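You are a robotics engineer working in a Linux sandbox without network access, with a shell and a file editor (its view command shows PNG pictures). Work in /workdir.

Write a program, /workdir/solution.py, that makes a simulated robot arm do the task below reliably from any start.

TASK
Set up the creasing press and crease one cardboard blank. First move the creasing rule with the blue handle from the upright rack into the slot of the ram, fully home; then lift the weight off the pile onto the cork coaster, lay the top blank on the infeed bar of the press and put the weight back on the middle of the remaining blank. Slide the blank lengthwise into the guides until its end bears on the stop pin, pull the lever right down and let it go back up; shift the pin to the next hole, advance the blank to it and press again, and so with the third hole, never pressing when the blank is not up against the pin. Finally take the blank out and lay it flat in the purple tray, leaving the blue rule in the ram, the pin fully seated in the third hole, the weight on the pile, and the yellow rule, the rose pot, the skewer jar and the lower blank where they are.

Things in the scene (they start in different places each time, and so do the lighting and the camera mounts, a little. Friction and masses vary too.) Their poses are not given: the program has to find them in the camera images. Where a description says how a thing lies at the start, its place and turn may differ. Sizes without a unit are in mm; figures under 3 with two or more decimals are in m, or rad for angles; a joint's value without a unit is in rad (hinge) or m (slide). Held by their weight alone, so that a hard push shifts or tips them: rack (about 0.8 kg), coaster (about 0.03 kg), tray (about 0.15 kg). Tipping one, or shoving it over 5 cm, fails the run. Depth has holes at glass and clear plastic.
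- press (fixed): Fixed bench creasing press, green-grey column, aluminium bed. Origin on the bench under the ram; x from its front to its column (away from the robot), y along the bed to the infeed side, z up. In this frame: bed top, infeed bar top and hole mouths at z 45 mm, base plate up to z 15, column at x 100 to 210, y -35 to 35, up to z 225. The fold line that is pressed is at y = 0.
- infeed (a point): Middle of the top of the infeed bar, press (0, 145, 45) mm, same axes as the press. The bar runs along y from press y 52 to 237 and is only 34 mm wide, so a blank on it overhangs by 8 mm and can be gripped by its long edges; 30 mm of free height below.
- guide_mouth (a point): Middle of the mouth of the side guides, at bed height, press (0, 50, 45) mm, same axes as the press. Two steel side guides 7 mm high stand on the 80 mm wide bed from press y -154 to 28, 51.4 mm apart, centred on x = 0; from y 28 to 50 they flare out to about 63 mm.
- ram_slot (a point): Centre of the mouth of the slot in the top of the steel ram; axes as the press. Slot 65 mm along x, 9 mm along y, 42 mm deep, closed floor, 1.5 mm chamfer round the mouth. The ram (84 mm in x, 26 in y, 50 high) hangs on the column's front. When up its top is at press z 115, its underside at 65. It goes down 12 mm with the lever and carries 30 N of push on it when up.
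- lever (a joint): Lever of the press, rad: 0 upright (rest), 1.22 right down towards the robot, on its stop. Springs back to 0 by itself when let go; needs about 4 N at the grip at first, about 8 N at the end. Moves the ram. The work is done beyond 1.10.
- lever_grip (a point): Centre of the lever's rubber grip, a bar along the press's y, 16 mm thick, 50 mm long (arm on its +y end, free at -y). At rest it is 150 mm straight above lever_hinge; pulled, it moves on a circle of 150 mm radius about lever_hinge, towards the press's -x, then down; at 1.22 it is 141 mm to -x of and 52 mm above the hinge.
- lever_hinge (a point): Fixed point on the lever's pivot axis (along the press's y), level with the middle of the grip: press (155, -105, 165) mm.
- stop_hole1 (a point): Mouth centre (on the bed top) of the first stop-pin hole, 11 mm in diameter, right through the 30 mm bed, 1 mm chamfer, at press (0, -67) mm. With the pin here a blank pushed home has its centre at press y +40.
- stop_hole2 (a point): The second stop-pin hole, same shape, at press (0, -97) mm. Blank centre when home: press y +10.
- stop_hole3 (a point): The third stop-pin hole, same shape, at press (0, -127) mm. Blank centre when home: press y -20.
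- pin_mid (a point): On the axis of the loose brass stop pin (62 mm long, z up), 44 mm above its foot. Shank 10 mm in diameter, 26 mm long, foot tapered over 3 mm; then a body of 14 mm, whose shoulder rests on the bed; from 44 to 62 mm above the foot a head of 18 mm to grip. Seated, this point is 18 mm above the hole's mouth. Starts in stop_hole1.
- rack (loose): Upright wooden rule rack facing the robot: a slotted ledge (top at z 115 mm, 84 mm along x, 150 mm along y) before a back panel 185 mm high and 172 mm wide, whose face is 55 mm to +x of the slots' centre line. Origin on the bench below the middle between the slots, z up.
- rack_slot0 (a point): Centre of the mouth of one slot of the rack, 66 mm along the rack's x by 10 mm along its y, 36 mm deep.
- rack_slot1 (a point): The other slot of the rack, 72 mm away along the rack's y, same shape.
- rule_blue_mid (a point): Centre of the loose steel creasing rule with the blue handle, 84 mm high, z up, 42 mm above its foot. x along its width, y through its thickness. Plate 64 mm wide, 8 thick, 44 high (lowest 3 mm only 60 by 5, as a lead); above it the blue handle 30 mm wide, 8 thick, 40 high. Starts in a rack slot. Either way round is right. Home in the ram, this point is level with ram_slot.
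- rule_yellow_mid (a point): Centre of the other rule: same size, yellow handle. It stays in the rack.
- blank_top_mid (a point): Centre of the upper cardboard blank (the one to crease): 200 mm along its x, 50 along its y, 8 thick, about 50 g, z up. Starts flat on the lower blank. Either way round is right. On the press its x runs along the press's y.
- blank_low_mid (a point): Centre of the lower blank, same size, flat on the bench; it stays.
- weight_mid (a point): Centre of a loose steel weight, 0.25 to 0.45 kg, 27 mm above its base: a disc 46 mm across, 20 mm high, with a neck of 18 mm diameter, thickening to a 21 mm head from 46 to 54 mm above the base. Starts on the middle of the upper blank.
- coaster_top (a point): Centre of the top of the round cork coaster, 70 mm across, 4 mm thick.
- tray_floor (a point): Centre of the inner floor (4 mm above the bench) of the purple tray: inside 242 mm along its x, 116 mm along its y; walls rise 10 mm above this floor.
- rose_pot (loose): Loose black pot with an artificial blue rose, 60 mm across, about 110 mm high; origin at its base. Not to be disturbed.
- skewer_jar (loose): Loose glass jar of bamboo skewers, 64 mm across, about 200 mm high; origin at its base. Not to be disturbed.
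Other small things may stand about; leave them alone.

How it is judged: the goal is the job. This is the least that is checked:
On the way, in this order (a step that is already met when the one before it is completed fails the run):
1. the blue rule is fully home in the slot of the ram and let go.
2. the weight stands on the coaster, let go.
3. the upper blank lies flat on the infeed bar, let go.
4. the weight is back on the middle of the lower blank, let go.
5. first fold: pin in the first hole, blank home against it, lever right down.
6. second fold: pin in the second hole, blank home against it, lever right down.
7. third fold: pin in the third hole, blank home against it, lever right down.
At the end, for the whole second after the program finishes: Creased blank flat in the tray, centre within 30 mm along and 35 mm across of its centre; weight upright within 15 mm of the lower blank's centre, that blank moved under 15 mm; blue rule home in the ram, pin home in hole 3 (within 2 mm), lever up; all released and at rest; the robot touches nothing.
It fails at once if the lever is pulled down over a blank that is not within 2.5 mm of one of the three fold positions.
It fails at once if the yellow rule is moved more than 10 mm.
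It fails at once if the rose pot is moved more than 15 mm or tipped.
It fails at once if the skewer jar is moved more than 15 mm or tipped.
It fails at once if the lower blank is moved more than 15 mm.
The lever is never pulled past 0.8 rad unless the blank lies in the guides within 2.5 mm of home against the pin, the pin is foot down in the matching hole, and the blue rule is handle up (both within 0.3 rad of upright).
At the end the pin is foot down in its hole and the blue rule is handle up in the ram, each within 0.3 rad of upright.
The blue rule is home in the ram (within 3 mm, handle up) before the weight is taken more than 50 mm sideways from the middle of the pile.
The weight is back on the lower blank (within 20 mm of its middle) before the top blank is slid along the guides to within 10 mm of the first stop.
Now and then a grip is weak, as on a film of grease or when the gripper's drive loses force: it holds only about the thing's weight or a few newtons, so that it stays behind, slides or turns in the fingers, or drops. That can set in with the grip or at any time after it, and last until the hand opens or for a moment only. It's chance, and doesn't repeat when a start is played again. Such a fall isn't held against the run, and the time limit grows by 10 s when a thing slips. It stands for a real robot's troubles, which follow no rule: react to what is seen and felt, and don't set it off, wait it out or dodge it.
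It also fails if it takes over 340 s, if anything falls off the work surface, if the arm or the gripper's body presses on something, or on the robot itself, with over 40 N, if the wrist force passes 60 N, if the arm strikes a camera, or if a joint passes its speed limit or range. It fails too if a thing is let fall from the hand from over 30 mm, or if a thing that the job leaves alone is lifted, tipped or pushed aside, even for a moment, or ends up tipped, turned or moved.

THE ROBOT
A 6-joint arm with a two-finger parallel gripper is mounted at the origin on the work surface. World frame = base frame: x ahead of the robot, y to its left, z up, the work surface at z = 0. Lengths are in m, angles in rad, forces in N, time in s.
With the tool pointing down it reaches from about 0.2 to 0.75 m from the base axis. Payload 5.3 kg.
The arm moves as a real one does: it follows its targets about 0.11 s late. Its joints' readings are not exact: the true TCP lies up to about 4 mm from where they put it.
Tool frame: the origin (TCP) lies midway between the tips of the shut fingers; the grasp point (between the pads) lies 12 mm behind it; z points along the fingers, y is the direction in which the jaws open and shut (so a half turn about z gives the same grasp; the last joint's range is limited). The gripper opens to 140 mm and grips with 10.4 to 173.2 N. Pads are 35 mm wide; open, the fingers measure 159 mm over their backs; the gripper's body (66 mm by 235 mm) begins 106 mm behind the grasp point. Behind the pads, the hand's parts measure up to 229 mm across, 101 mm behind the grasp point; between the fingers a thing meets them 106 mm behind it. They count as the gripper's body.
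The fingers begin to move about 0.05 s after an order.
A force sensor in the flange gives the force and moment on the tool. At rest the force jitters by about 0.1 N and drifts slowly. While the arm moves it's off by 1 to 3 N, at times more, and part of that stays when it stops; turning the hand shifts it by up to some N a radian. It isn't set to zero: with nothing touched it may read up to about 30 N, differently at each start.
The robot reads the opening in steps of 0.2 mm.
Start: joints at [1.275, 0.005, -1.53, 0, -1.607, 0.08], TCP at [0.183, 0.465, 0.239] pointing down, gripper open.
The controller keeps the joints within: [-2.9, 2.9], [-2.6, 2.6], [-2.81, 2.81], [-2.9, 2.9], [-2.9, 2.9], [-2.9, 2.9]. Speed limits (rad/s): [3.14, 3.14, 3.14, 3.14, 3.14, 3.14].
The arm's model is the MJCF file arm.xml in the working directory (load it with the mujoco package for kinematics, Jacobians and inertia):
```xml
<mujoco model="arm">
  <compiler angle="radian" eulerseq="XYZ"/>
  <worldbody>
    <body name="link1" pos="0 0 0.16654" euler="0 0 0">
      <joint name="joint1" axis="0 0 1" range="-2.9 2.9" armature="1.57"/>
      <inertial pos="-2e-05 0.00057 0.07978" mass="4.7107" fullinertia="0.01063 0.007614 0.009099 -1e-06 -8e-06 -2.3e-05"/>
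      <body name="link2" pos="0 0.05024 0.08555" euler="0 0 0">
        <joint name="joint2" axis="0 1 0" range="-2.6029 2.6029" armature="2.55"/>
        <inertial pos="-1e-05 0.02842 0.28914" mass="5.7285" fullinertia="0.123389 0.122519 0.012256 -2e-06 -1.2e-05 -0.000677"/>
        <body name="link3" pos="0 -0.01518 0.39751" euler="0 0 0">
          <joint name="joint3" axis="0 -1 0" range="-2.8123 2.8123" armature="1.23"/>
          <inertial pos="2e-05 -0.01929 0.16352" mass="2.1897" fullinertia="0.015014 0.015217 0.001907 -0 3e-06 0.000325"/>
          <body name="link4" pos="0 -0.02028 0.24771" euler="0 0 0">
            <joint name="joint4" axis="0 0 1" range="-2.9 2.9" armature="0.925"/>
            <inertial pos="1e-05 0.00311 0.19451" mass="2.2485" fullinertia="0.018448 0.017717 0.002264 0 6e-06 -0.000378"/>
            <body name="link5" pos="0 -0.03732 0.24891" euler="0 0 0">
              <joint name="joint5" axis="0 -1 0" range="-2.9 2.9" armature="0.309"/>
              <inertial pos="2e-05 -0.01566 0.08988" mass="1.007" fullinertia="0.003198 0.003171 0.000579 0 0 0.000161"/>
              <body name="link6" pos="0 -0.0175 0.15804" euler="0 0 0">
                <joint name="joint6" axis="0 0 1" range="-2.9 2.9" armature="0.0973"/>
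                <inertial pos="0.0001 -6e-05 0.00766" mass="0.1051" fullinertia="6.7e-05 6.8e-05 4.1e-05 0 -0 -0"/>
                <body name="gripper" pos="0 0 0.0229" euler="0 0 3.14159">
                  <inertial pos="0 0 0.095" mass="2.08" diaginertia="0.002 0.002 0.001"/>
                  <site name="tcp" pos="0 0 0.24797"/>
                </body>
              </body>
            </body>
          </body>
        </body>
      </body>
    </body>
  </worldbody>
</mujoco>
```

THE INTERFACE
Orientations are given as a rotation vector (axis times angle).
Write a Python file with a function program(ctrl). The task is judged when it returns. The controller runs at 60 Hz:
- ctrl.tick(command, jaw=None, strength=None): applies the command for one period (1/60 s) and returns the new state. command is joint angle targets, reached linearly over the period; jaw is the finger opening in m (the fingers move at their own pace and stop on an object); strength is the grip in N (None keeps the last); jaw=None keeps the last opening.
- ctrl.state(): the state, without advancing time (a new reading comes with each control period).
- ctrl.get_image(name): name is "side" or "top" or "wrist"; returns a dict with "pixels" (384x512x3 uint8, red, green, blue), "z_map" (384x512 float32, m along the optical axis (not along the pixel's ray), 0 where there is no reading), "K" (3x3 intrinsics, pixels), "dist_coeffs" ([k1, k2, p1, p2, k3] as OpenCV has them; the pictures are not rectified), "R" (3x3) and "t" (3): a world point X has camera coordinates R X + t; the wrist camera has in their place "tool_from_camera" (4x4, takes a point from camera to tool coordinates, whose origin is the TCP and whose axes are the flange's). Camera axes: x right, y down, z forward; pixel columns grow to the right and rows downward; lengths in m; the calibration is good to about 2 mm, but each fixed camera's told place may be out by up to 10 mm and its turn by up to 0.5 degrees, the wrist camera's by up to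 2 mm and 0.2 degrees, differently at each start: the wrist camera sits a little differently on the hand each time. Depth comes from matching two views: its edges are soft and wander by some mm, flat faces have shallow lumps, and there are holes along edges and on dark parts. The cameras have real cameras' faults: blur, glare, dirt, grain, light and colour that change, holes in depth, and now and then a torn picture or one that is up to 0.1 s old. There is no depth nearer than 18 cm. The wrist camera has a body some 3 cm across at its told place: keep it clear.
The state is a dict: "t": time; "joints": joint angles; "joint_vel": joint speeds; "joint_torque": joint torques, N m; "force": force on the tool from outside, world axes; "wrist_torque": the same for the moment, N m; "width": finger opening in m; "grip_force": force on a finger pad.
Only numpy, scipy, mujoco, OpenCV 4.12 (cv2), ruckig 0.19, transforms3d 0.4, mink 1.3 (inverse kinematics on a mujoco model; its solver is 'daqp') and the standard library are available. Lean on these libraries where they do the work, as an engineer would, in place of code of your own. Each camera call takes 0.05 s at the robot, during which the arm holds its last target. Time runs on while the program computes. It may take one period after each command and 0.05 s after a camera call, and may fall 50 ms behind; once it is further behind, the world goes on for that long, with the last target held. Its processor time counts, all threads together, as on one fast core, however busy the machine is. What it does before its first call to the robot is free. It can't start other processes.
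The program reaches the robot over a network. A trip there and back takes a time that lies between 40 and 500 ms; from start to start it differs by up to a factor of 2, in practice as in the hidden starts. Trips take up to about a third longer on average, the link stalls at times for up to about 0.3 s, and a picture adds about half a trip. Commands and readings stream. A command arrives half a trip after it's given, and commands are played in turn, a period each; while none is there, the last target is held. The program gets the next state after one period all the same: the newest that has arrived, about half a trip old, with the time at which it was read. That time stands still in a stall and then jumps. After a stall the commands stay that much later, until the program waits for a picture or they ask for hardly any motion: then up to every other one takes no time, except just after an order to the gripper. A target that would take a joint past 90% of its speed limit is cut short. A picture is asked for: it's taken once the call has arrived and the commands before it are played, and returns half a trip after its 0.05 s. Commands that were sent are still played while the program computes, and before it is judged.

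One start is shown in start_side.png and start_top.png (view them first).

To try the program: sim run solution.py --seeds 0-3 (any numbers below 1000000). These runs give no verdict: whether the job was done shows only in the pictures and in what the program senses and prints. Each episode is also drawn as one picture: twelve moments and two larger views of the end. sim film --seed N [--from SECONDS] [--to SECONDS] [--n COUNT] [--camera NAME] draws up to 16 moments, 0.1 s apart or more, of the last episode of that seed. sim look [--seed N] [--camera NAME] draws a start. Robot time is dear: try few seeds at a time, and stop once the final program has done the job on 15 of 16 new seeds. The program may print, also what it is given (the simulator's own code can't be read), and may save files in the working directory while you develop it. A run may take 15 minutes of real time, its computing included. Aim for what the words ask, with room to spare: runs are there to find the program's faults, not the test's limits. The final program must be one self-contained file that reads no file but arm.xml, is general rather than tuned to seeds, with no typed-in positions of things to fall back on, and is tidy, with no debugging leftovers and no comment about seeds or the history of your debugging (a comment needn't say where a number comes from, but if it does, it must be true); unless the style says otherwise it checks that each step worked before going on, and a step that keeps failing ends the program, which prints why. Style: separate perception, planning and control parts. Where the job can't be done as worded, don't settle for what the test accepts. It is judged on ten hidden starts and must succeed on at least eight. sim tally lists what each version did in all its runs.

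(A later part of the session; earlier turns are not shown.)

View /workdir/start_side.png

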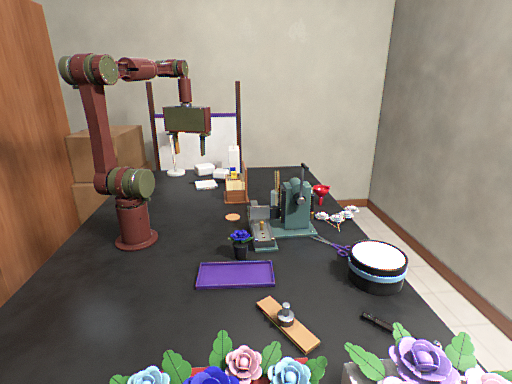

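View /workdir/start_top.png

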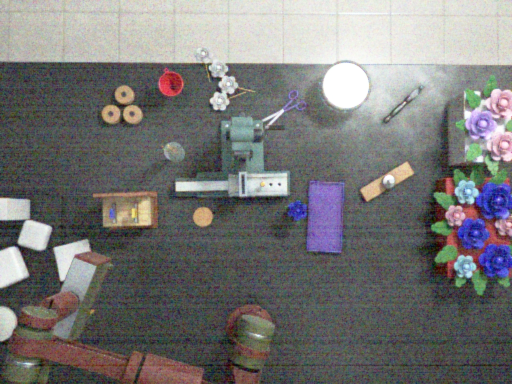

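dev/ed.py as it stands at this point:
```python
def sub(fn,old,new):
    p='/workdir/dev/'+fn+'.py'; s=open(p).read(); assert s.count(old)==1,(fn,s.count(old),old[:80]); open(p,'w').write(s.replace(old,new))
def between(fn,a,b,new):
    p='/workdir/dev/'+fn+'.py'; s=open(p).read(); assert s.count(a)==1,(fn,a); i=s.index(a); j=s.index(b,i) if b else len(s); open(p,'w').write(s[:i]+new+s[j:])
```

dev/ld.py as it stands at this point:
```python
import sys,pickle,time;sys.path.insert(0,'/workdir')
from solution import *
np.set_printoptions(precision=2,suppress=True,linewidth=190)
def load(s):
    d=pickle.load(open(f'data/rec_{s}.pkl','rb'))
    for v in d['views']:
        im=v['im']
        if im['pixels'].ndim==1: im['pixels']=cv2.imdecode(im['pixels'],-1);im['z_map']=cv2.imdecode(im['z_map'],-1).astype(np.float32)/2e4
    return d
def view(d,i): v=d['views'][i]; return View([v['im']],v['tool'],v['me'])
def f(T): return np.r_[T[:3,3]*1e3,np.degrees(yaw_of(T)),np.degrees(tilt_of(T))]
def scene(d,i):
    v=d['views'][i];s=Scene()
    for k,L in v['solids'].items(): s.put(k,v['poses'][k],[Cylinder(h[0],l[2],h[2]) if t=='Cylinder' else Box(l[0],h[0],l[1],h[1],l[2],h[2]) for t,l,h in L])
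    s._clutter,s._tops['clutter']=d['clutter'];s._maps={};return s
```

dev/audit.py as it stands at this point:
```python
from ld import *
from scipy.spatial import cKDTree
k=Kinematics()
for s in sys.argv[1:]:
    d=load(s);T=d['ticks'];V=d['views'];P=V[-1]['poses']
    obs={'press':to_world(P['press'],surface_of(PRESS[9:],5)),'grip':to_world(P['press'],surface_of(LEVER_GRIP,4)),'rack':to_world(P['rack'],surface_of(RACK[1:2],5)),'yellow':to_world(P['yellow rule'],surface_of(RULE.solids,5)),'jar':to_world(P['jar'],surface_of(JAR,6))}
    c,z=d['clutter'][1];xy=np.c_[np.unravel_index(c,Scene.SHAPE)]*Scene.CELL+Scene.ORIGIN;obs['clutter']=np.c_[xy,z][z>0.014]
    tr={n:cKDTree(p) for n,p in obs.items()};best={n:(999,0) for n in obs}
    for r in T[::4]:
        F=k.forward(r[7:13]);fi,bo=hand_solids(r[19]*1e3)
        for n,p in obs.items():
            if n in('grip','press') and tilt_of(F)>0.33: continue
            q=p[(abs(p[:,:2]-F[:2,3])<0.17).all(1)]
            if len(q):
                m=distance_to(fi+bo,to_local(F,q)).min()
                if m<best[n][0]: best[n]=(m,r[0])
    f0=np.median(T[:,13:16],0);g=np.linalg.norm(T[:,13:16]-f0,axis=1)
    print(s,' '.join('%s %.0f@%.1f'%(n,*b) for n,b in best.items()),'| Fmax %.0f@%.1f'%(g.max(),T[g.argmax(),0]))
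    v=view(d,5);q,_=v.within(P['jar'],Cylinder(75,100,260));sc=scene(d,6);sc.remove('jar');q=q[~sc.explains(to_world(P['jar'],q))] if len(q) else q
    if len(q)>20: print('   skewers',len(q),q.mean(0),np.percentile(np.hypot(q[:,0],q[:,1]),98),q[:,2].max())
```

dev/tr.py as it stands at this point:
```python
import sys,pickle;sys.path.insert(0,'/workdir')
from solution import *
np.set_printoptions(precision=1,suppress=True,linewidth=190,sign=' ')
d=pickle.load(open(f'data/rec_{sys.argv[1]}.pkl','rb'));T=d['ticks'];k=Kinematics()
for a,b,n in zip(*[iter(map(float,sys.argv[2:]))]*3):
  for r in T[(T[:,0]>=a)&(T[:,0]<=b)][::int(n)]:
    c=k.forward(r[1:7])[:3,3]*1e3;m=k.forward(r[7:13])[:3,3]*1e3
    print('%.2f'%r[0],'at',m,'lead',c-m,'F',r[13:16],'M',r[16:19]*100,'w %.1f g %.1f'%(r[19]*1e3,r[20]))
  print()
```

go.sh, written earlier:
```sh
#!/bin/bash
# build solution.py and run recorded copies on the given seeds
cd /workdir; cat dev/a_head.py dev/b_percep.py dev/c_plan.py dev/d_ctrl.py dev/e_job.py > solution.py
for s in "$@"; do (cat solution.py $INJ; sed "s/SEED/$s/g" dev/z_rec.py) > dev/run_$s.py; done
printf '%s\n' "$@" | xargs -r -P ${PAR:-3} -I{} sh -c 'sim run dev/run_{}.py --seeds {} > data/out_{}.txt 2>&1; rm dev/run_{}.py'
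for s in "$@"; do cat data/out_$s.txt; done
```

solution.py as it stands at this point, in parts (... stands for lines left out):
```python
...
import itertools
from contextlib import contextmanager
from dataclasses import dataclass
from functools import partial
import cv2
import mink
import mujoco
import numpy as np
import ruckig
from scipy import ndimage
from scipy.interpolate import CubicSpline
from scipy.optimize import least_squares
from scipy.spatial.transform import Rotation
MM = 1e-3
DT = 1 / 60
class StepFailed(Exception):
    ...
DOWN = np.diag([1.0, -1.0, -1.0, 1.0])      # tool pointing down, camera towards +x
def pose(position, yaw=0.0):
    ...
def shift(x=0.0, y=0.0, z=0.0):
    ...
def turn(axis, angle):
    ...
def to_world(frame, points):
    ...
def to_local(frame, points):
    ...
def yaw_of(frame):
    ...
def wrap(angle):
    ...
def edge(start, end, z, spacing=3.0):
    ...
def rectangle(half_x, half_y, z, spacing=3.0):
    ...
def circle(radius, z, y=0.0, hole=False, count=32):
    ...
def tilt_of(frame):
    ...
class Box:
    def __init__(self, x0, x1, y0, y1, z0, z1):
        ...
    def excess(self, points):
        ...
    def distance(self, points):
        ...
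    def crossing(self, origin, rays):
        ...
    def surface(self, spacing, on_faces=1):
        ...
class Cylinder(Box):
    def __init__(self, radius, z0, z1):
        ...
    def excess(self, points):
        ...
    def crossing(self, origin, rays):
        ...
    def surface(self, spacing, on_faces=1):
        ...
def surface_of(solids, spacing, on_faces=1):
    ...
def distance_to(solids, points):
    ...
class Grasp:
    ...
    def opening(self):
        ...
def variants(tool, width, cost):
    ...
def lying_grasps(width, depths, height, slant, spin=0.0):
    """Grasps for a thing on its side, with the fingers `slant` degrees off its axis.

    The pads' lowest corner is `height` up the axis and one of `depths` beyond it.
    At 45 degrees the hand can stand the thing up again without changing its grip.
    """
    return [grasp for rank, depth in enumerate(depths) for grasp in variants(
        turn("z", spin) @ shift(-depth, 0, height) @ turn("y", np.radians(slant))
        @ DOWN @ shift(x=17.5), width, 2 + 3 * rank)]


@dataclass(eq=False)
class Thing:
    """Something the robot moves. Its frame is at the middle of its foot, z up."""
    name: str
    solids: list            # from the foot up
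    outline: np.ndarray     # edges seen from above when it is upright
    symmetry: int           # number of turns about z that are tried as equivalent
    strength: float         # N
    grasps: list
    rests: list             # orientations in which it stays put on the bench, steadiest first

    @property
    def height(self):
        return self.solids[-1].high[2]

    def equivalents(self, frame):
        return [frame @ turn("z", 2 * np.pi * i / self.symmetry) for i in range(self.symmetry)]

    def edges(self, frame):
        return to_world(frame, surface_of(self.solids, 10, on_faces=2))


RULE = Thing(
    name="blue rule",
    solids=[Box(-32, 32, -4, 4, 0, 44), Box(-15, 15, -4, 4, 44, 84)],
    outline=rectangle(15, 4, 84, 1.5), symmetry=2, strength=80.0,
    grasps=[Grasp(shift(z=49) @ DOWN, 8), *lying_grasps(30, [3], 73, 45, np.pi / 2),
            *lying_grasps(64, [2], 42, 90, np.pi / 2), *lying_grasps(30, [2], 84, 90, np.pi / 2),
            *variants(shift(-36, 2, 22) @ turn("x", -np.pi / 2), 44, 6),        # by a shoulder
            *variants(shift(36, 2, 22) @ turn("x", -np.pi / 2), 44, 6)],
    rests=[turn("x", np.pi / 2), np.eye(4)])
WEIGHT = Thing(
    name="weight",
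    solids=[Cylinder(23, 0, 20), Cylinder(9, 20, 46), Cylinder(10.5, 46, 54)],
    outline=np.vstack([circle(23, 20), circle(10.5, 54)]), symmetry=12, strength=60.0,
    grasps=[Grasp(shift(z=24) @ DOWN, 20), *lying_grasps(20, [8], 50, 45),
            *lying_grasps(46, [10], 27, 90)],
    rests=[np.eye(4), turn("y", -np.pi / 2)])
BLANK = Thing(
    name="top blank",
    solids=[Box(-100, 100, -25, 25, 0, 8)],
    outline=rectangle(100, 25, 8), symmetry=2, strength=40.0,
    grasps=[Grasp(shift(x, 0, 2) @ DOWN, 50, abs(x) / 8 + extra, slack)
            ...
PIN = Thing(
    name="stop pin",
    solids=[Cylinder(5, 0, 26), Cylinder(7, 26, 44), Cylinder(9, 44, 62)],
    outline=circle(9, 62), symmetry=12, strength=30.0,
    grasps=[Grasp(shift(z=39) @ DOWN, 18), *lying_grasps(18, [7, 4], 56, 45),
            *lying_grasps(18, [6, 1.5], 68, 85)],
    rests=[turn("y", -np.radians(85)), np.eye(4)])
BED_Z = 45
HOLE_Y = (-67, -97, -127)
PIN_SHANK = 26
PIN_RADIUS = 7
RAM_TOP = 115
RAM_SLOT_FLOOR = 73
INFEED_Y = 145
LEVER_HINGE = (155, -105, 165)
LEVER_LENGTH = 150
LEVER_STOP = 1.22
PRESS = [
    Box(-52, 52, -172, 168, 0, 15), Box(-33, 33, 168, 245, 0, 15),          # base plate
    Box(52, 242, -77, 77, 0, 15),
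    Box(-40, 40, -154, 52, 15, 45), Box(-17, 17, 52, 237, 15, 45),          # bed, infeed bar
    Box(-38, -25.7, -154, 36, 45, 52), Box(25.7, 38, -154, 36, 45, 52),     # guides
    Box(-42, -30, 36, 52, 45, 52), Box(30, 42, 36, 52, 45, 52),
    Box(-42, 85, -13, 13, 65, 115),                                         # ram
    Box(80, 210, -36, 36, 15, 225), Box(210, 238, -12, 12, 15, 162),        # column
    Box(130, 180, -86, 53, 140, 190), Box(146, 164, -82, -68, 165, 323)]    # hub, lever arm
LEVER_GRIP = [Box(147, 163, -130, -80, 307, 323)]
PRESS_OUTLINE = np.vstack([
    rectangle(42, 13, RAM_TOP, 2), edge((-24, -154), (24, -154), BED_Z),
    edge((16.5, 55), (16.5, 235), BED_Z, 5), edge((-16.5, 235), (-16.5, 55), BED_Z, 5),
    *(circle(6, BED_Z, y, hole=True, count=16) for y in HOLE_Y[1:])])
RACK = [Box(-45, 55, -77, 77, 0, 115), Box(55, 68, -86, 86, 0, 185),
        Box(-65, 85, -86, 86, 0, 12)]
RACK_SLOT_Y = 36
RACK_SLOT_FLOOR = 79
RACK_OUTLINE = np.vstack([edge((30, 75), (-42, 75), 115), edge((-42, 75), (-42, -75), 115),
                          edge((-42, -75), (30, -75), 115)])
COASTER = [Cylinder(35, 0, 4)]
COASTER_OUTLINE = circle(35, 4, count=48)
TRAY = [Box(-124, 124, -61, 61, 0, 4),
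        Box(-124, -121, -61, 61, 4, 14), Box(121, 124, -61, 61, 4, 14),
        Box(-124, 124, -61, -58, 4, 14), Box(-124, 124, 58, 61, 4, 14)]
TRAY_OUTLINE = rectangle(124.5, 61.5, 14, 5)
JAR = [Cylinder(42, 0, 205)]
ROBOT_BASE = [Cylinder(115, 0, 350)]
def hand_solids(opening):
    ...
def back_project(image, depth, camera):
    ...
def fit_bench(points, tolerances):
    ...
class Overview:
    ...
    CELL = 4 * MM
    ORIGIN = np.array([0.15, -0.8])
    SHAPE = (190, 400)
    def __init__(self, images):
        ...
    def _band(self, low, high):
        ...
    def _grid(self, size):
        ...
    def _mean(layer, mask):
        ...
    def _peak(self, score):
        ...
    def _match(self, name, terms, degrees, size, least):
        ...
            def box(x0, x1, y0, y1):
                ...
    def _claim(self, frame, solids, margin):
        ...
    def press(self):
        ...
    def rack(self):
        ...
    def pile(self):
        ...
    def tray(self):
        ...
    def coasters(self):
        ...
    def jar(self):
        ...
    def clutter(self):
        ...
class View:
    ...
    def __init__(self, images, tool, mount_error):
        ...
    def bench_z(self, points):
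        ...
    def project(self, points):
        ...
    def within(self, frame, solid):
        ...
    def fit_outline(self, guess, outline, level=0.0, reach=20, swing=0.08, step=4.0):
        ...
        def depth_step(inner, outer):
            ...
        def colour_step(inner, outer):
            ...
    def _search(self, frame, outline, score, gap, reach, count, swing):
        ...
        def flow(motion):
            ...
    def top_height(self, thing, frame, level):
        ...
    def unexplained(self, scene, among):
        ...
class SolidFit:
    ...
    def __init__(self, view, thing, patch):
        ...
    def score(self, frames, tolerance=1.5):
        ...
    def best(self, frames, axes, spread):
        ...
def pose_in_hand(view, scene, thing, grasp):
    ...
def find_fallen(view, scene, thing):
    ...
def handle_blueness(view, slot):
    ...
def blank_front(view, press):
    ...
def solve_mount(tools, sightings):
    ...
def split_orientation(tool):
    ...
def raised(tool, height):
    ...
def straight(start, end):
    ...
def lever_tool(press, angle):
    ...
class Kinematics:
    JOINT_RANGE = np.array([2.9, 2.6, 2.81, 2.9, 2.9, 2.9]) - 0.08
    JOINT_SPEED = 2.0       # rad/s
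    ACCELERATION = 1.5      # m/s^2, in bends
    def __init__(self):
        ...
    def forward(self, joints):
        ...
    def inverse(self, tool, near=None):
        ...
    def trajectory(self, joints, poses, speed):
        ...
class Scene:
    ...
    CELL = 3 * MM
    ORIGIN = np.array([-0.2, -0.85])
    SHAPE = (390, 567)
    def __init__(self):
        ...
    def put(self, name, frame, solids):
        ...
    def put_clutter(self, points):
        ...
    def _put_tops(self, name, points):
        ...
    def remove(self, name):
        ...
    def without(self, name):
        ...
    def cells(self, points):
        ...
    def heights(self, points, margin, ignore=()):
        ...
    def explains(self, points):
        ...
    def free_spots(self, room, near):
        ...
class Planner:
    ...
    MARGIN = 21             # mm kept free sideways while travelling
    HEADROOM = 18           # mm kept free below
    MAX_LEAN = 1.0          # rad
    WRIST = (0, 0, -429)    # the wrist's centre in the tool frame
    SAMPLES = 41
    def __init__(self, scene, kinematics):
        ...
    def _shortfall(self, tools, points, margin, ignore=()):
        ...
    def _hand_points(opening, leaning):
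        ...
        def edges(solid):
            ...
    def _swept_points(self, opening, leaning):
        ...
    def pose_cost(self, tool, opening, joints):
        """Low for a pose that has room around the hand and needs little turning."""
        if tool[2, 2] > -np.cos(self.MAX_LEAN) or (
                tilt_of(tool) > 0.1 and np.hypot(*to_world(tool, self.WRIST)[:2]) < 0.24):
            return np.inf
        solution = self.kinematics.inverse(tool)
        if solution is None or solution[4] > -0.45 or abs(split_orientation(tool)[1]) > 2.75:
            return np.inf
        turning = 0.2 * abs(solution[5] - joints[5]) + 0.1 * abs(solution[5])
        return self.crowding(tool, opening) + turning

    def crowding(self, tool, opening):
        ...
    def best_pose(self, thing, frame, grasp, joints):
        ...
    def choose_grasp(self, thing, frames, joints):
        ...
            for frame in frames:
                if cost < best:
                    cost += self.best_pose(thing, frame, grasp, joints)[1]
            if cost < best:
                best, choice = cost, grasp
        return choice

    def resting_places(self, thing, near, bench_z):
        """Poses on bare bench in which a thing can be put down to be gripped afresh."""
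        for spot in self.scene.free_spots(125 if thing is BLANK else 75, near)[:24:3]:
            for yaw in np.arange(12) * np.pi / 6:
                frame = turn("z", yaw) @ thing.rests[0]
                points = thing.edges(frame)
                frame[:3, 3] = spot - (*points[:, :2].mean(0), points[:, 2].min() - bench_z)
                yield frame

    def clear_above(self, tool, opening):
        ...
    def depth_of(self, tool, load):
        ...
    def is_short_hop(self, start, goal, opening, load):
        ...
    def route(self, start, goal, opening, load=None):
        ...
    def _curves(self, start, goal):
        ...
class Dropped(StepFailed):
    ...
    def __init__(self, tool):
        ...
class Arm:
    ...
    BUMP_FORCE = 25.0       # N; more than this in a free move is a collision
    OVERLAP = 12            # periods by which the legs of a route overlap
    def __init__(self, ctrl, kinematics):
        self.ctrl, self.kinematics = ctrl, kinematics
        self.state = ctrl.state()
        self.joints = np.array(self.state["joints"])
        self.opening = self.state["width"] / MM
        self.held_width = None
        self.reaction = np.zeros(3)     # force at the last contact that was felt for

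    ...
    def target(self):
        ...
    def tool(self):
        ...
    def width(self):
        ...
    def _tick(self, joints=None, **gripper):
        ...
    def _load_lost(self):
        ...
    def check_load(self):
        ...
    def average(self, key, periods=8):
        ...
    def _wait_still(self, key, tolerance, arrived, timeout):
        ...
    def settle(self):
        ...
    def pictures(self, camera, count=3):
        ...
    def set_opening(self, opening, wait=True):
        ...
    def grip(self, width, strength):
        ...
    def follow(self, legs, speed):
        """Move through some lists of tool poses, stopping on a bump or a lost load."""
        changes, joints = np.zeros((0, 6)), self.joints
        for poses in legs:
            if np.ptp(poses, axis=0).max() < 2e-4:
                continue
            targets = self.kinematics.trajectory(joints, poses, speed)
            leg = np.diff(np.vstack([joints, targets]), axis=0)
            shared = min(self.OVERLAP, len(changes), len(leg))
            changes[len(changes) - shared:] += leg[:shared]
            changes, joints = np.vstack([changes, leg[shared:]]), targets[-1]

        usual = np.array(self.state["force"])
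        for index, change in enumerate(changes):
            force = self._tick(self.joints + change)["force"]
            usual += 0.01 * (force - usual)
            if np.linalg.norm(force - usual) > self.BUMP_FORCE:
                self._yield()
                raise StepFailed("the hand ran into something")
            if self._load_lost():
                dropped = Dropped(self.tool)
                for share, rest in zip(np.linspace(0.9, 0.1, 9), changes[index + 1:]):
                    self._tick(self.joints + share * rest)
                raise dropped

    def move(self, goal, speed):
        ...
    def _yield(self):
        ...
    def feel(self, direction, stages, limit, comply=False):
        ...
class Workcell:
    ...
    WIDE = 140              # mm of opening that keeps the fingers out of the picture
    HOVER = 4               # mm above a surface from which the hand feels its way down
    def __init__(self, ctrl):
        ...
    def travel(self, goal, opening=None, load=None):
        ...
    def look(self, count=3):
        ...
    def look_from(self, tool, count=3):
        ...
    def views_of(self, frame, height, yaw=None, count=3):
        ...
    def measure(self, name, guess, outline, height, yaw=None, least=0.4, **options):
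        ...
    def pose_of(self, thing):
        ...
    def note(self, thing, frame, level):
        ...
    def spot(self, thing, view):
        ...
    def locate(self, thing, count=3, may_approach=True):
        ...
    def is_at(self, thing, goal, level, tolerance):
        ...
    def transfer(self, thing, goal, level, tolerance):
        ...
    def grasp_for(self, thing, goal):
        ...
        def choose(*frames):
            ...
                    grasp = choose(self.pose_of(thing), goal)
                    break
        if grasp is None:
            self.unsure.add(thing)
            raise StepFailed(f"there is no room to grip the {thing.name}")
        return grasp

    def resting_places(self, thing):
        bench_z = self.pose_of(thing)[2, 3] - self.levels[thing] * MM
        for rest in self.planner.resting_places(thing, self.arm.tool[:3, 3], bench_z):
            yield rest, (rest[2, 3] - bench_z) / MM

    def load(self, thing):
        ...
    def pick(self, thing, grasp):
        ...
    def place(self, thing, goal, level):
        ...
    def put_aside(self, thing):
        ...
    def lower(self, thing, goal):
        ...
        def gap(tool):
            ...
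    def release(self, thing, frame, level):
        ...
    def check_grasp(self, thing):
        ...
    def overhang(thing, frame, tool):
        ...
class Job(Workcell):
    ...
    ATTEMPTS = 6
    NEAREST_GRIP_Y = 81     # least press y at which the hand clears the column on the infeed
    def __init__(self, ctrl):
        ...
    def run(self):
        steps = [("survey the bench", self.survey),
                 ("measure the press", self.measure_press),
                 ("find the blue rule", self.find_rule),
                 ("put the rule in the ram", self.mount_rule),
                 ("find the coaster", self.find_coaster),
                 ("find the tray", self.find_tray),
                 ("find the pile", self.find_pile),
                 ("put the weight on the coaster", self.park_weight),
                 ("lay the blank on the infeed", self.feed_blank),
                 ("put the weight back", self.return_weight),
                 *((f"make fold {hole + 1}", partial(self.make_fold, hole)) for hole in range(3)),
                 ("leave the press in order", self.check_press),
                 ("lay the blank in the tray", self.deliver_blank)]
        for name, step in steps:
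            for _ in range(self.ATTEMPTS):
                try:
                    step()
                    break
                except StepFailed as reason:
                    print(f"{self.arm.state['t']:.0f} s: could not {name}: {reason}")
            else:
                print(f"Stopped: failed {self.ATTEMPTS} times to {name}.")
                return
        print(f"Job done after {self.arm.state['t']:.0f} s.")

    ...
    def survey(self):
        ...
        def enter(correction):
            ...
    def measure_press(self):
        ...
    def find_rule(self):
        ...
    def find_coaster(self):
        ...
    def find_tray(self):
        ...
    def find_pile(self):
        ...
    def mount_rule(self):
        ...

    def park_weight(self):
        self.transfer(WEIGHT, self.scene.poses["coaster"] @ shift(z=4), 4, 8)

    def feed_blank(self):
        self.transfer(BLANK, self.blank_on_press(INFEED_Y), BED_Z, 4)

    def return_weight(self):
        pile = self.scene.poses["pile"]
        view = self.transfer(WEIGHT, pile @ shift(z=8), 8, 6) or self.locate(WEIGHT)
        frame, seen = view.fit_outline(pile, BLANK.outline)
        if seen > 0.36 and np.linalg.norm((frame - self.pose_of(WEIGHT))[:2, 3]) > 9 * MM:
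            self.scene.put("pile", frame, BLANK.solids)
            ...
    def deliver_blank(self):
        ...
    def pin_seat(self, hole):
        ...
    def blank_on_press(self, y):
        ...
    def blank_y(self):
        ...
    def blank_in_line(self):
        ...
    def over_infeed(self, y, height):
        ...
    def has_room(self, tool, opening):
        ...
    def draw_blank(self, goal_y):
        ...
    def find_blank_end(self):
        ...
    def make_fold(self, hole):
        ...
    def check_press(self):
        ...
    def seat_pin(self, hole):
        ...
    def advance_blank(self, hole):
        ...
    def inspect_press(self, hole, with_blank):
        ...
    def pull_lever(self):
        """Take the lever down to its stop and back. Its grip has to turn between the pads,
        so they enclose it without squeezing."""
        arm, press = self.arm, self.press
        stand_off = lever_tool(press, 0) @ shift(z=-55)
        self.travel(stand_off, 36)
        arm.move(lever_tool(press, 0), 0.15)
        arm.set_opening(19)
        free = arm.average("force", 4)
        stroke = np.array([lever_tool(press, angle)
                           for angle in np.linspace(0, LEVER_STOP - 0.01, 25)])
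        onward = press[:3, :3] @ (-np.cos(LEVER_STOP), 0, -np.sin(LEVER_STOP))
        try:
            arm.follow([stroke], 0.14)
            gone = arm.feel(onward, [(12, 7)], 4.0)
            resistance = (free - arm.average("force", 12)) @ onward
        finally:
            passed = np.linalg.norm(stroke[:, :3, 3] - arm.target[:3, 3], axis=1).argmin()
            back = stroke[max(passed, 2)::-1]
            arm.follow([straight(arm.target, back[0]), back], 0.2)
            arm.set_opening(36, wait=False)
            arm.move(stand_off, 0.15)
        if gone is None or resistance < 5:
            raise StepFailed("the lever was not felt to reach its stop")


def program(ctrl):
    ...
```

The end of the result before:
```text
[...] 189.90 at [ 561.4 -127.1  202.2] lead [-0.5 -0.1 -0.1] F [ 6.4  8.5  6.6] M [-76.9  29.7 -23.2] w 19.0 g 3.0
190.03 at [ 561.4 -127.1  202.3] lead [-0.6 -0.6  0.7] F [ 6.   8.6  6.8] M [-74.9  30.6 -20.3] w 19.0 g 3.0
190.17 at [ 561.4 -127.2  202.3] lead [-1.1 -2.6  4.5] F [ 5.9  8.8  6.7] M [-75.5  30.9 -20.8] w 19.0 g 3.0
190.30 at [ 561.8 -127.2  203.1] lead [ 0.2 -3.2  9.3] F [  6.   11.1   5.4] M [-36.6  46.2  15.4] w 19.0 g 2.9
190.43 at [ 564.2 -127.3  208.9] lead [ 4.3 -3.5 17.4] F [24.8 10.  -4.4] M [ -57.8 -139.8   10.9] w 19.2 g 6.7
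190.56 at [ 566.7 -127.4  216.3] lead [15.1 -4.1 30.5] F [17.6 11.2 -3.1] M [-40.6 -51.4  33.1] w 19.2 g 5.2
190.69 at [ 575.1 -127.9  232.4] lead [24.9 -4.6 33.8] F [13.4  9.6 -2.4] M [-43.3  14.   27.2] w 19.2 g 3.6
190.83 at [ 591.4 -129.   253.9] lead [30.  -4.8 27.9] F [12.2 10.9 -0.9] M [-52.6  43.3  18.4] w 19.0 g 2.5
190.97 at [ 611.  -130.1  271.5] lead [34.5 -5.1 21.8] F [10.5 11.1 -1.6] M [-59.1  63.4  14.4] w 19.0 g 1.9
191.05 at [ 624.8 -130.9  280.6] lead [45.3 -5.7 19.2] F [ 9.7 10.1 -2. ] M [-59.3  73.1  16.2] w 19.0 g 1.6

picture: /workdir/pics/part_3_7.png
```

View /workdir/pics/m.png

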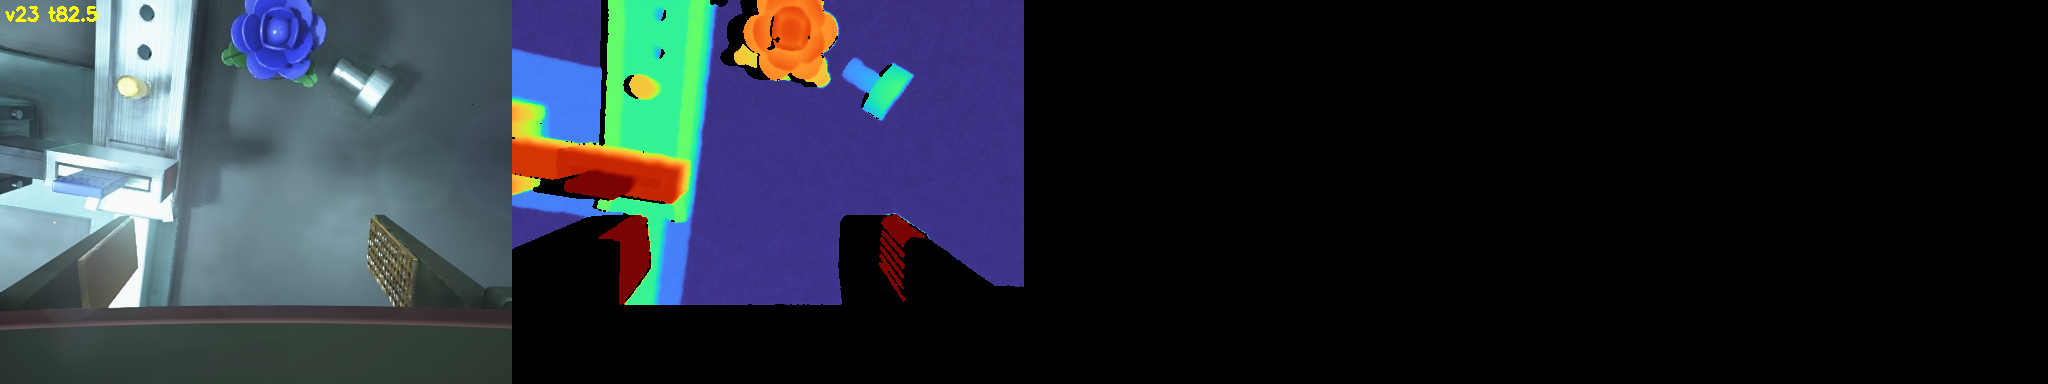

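```bash
cd /workdir; cat > dev/e4.py <<'E'
from ed import *
sub('a_head','''*lying_grasps(20, [8], 50, 45),
            *lying_grasps(46, [10], 27, 90)],
    rests=[np.eye(4), turn("y", -np.pi / 2)])''','''*lying_grasps(20, [8], 53, 54),
            *lying_grasps(46, [4], 26, 100)],
    rests=[np.eye(4), turn("y", -np.radians(90)), turn("y", -np.radians(109))])''')
sub('a_head','on the bench, steadiest first','on the bench')
between('c_plan','''    def resting_places''','''                points = thing.edges(frame)''','''    def resting_places(self, thing, now, bench_z):
        """Poses on bare bench, the same way up as now, to put a thing down for a fresh grip."""
        rest = min(thing.rests, key=lambda option: abs(option[2, 2] - now[2, 2]))
        for spot in self.scene.free_spots(125 if thing is BLANK else 75, now[:3, 3])[:24:4]:
            for yaw in np.arange(12) * np.pi / 6:
                frame = turn("z", yaw) @ rest
''')
sub('c_plan','return self.crowding(tool, opening) + turning','return self.crowding(tool, opening) + turning + 8 * abs(tool[2, 1])')
sub('c_plan','"""Low for a pose that has room around the hand and needs little turning."""','"""Low for a pose with room around the hand, little turning to do and level jaws."""')
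sub('e_job','''        for rest in self.planner.resting_places(thing, self.arm.tool[:3, 3], bench_z):''','''        now = self.arm.tool @ np.linalg.inv(self.grasp.tool) if self.grasp else self.pose_of(thing)
        for rest in self.planner.resting_places(thing, now, bench_z):''')
sub('d_ctrl','''        usual = np.array(self.state["force"])
''','''        first = self.state["force"]     # a contact left from the last move is no bump
''')
sub('d_ctrl','''            usual += 0.01 * (force - usual)
            if np.linalg.norm(force - usual) > self.BUMP_FORCE:''','''            self.usual_force += 0.01 * (force - self.usual_force)
            if np.linalg.norm(force - [first, self.usual_force], axis=1).min() > self.BUMP_FORCE:''')
sub('d_ctrl','''        self.reaction = np.zeros(3) ''','''        self.usual_force = np.array(self.state["force"])
        self.reaction = np.zeros(3) ''')
between('e_job','''            passed = np.linalg''','''            arm.set_opening(36''','''            passed = np.linalg.norm(stroke[:, :3, 3] - arm.target[:3, 3], axis=1).argmin()
            back = stroke[max(passed - 1, 2)::-1]
            arm.move(back[0], 0.025)
            arm.follow([back], 0.18)
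''')
E
python dev/e4.py; dev/go.sh; cat > dev/t8.py <<'E'
from ld import *
k=Kinematics();rng=np.random.default_rng(0)
for seed,i in((7,25),(10,20)):
  d=load(seed);s=scene(d,i);p=Planner(s,k);q=k.inverse(d['views'][i]['tool']);P=s.poses
  for th,rest,goal in((WEIGHT,2,P['coaster']@shift(z=4)),(BLANK,0,P['tray']@shift(z=4)),(PIN,0,P['press']@shift(0,-97,19)),(RULE,0,P['press']@shift(z=73))):
    s.remove(th.name);out=''
    t=time.process_time()
    while len(out)<20:
        r,a=rng.uniform(.22,.5),rng.uniform(-.9,.8);F=pose((r*np.cos(a),r*np.sin(a),0),rng.uniform(0,7))@th.rests[rest];F[2,3]-=th.edges(F)[:,2].min()
        if s.heights(th.edges(F),3).max()>0: continue
        if p.choose_grasp(th,[F,goal],q): out+='D'
        elif not p.choose_grasp(th,[F],q): out+='x'
        else: out+='s' if any(p.choose_grasp(th,[R,goal],q) and p.choose_grasp(th,[F,R],q) for R in p.resting_places(th,F,0)) else 'X'
    print(seed,th.name,out,'%.1f'%((time.process_time()-t)/20))
E
python dev/t8.py
cat > data/plan.txt <<'E'
{7:dict(drops=[('weight',1,0.15),('top blank',1,0.93)],stop='return_weight',wide=0.03),
 14:dict(drops=[('blue rule',1,0.6),('top blank',1,0.85)],stop='return_weight',wide=0.03),
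 15:dict(drops=[]),16:dict(drops=[])}
E
time INJ=dev/inj.py PAR=4 dev/go.sh 7 14 15 16; python dev/audit.py 7 14 15 16
```

```text
7 weight DsssssDDssssDssDDDss 0.2
7 top blank DDDDDDDDDDDDDDDDDDDD 0.0
7 stop pin DDDDsDsDDDDDDDsDDDDD 0.2
7 blue rule sDDsDsDDDsDsDsDDsDDD 0.1
10 weight sDsDsDssDsDDsssssDDD 0.1
10 top blank DDDDDDDDDDDDDDDDDDDD 0.0
10 stop pin DDDDDDDDDDDDsDDDDsDD 0.2
10 blue rule ssDDsssDsDsssDssDDsD 0.1
seed 7: stopped at 68.40 s: the force at the wrist passed 60 N (68.4 s, 5.06 s of it while the program computed)
  peaks (forces smoothed over 0.04 s; joint_speed as a share of its limit): {'wrist_N': 62.72, 'joint_speed': 0.63}
  printed:
    INJECT 54.6 [ 544. -174.  121.]
    56 s: could not put the weight on the coaster: the load slipped out of the fingers
    68 s: could not put the weight on the coaster: the hand ran into something
seed 7 drawn, picture: /workdir/pics/film_39_7.png
1 run
seed 14: ran (115.11 s, 6.48 s of it while the program computed)
  peaks (forces smoothed over 0.04 s; joint_speed as a share of its limit): {'wrist_N': 20.12, 'joint_speed': 0.66}
  printed:
    INJECT 31.1 [512. 148. 163.]
    33 s: could not put the rule in the ram: the load slipped out of the fingers
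    INJECT 98.8 [409.  71. 142.]
    100 s: could not lay the blank on the infeed: the load slipped out of the fingers
    test over
seed 14 drawn, picture: /workdir/pics/film_41_14.png
1 run
seed 15: ran (219.3 s, 4.27 s of it while the program computed)
  peaks (forces smoothed over 0.04 s; joint_speed as a share of its limit): {'wrist_N': 18.4, 'joint_speed': 0.63}
  printed:
    Job done after 218 s.
seed 15 drawn, picture: /workdir/pics/film_40_15.png
1 run
seed 16: ran (215.55 s, 5.2 s of it while the program computed)
  peaks (forces smoothed over 0.04 s; joint_speed as a share of its limit): {'wrist_N': 18.1, 'joint_speed': 0.64}
  printed:
    Job done after 214 s.
seed 16 drawn, picture: /workdir/pics/film_38_16.png
1 run
7 press 7@39.0 grip 27@50.4 rack 20@23.1 yellow 46@26.5 jar 28@22.8 clutter 3@68.3 | Fmax 57@68.3
14 press 10@38.3 grip 32@72.0 rack 36@22.9 yellow 47@25.1 jar 24@22.6 clutter 11@54.1 | Fmax 22@45.8
15 press 7@39.5 grip 22@46.1 rack 23@94.7 yellow 47@26.9 jar 30@94.5 clutter 19@55.0 | Fmax 21@183.7
16 press 7@41.5 grip 22@52.6 rack 20@103.7 yellow 48@28.6 jar 23@91.0 clutter 16@211.9 | Fmax 21@119.4

real	6m43.056s
user	0m0.188s
sys	0m0.081s
```

```bash
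cd /workdir; awk -F- '$1>55' data/ev_7.txt | grep -vE "choose_grasp.*None|top_height|fit_outline" | cut -c1-170 | tail -12; python dev/tr.py 7 66.4 68.4 6; sim film --seed 7 --from 64 --to 68.4 --n 4 --camera wrist
```

View /workdir/pics/film_39_7.png

```text
  59.2-  59.2 v13 cpu0.08 find_fallen(. . weight) -> None
  62.0-  62.0 v15 cpu1.29 find_fallen(. . weight) -> [371.3 -104.6 27.4 y64.5 t71.0]
  65.2-  65.2 v17 cpu1.34 find_fallen(. . weight) -> [371.3 -105.1 27.9 y64.8 t71.0]
  62.0-  65.2 v17 cpu1.52 locate(weight 1) -> .
  56.1-  65.2 v17 cpu3.43 locate(weight) -> .
  65.2-  65.2 v17 cpu0.03 choose_grasp(weight ([371.3 -105.1 27.9 y64.8 t71.0]) .) -> .
  65.2-  65.2 v17 cpu0.05 choose_grasp(weight ([330.1 -154.6 28.5 y-150.0 t71.0] [388.9 261.3 4.8 y0.0 t0.0]) .) -> .
  65.2-  65.2 v17 cpu0.03 choose_grasp(weight ([371.3 -105.1 27.9 y64.8 t71.0] [330.1 -154.6 28.5 y-150.0 t71.0]) .) -> .
  65.2-  68.3 v17 cpu0.09 pick(weight .) -> EXC
  56.1-  68.3 v17 cpu3.71 transfer(weight [388.9 261.3 4.8 y0.0 t0.0] 4 8) -> EXC
  68.3-  68.3 v17 cpu0.02 locate(weight) -> EXC
  68.3-  68.3 v17 cpu0.02 transfer(weight [388.9 261.3 4.8 y0.0 t0.0] 4 8) -> EXC
66.51 at [382.4 -81.6 145.9] lead [-0.1  0.1 -0.3] F [ 2.  -8.1  0.2] M [-19.7  -5.6  -6.5] w 139.9 g 0.0
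66.60 at [382.4 -81.7 145.9] lead [-0.1  0.  -0.3] F [ 2.3 -8.   0.6] M [-20.   -6.1  -6.3] w 139.9 g 0.0
66.71 at [382.4 -81.6 145.9] lead [-0.2 -0.6 -0.7] F [ 2.2 -8.3  0.4] M [-20.2  -5.5  -6.6] w 119.3 g 0.0
66.81 at [382.4 -81.7 145.9] lead [-0.9 -2.7 -8.2] F [ 2.2 -6.9  0.4] M [-7.8 -6.6 -6.7] w 90.3 g 0.0
66.90 at [382.3 -83.5 144.4] lead [ -2.1  -3.8 -17.5] F [ 2.4 -8.9  4.6] M [-21.9  -3.8  -9.3] w 66.0 g 0.0
67.00 at [381.2 -86.8 134.3] lead [-3.8 -5.3 -7.3] F [ 2.7 -7.2 -0.9] M [-15.2 -10.3  -4.2] w 59.9 g 0.0
67.11 at [379.1 -89.9 128.3] lead [-4.2 -6.8  0.3] F [ 2.4 -7.3 -0.8] M [-0.9 -1.9 -6.4] w 59.0 g 0.0
67.21 at [379.7 -95.1 128. ] lead [-5.6 -4.   0.6] F [ 3.1 -7.1  0.6] M [  1.4 -26.8   1.3] w 59.0 g 0.0
67.31 at [377.  -99.1 128. ] lead [-3.1 -0.6 -5.8] F [ 1.7 -6.9  0.3] M [ 11.1 -11.6   2.1] w 59.0 g 0.0
67.40 at [ 376.7 -100.7  127.3] lead [ -2.9   1.  -22.1] F [ 4.1 -6.3  3.1] M [ 11.5 -44.2   7.4] w 59.0 g 0.0
67.51 at [ 373.8 -100.9  117.4] lead [  0.1   1.2 -32.5] F [ 1.8 -5.3  3.1] M [ 14.5 -17.4   2. ] w 59.0 g 0.0
67.61 at [ 373.7 -100.5   99. ] lead [  0.1   0.9 -28.8] F [ 1.3 -7.3  0. ] M [ 16.7 -21.5   1.5] w 59.0 g 0.0
67.70 at [ 373.3 -100.4   81.7] lead [  0.6   0.7 -15.6] F [ 2.8 -6.7 -1.2] M [ 18.7 -23.    1.4] w 59.0 g 0.0
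67.79 at [ 372.8 -100.3   70.5] lead [ 1.1  0.6 -4.6] F [ 2.4 -6.9 -0.1] M [ 19.9 -21.3   1.8] w 59.0 g 0.0
67.91 at [ 373.3 -100.3   66.6] lead [ 0.6  0.6 -1.5] F [ 2.1 -6.7 -0.3] M [ 16.8 -21.2   1.4] w 59.0 g 0.0
68.00 at [ 373.9 -100.1   66.2] lead [-0.   0.4 -3.7] F [ 1.7 -6.8  0.6] M [ 16.7 -20.9   1.3] w 59.0 g 0.0
68.11 at [374.2 -99.9  64.5] lead [-0.3  0.2 -6.7] F [ 2.1 -6.7  1. ] M [ 16.7 -20.9   1.6] w 59.0 g 0.0
68.20 at [374.1 -99.8  61.4] lead [ -0.3   0.1 -10.1] F [ 2.3 -6.   0.2] M [ 16.4 -20.4   1. ] w 59.0 g 0.0
68.31 at [374.2 -99.7  56. ] lead [ -0.3   0.  -11.6] F [-3.6 -0.5 27.1] M [-15.2  75.1 -24.1] w 59.0 g 15.7

picture: /workdir/pics/part_4_7.png
```

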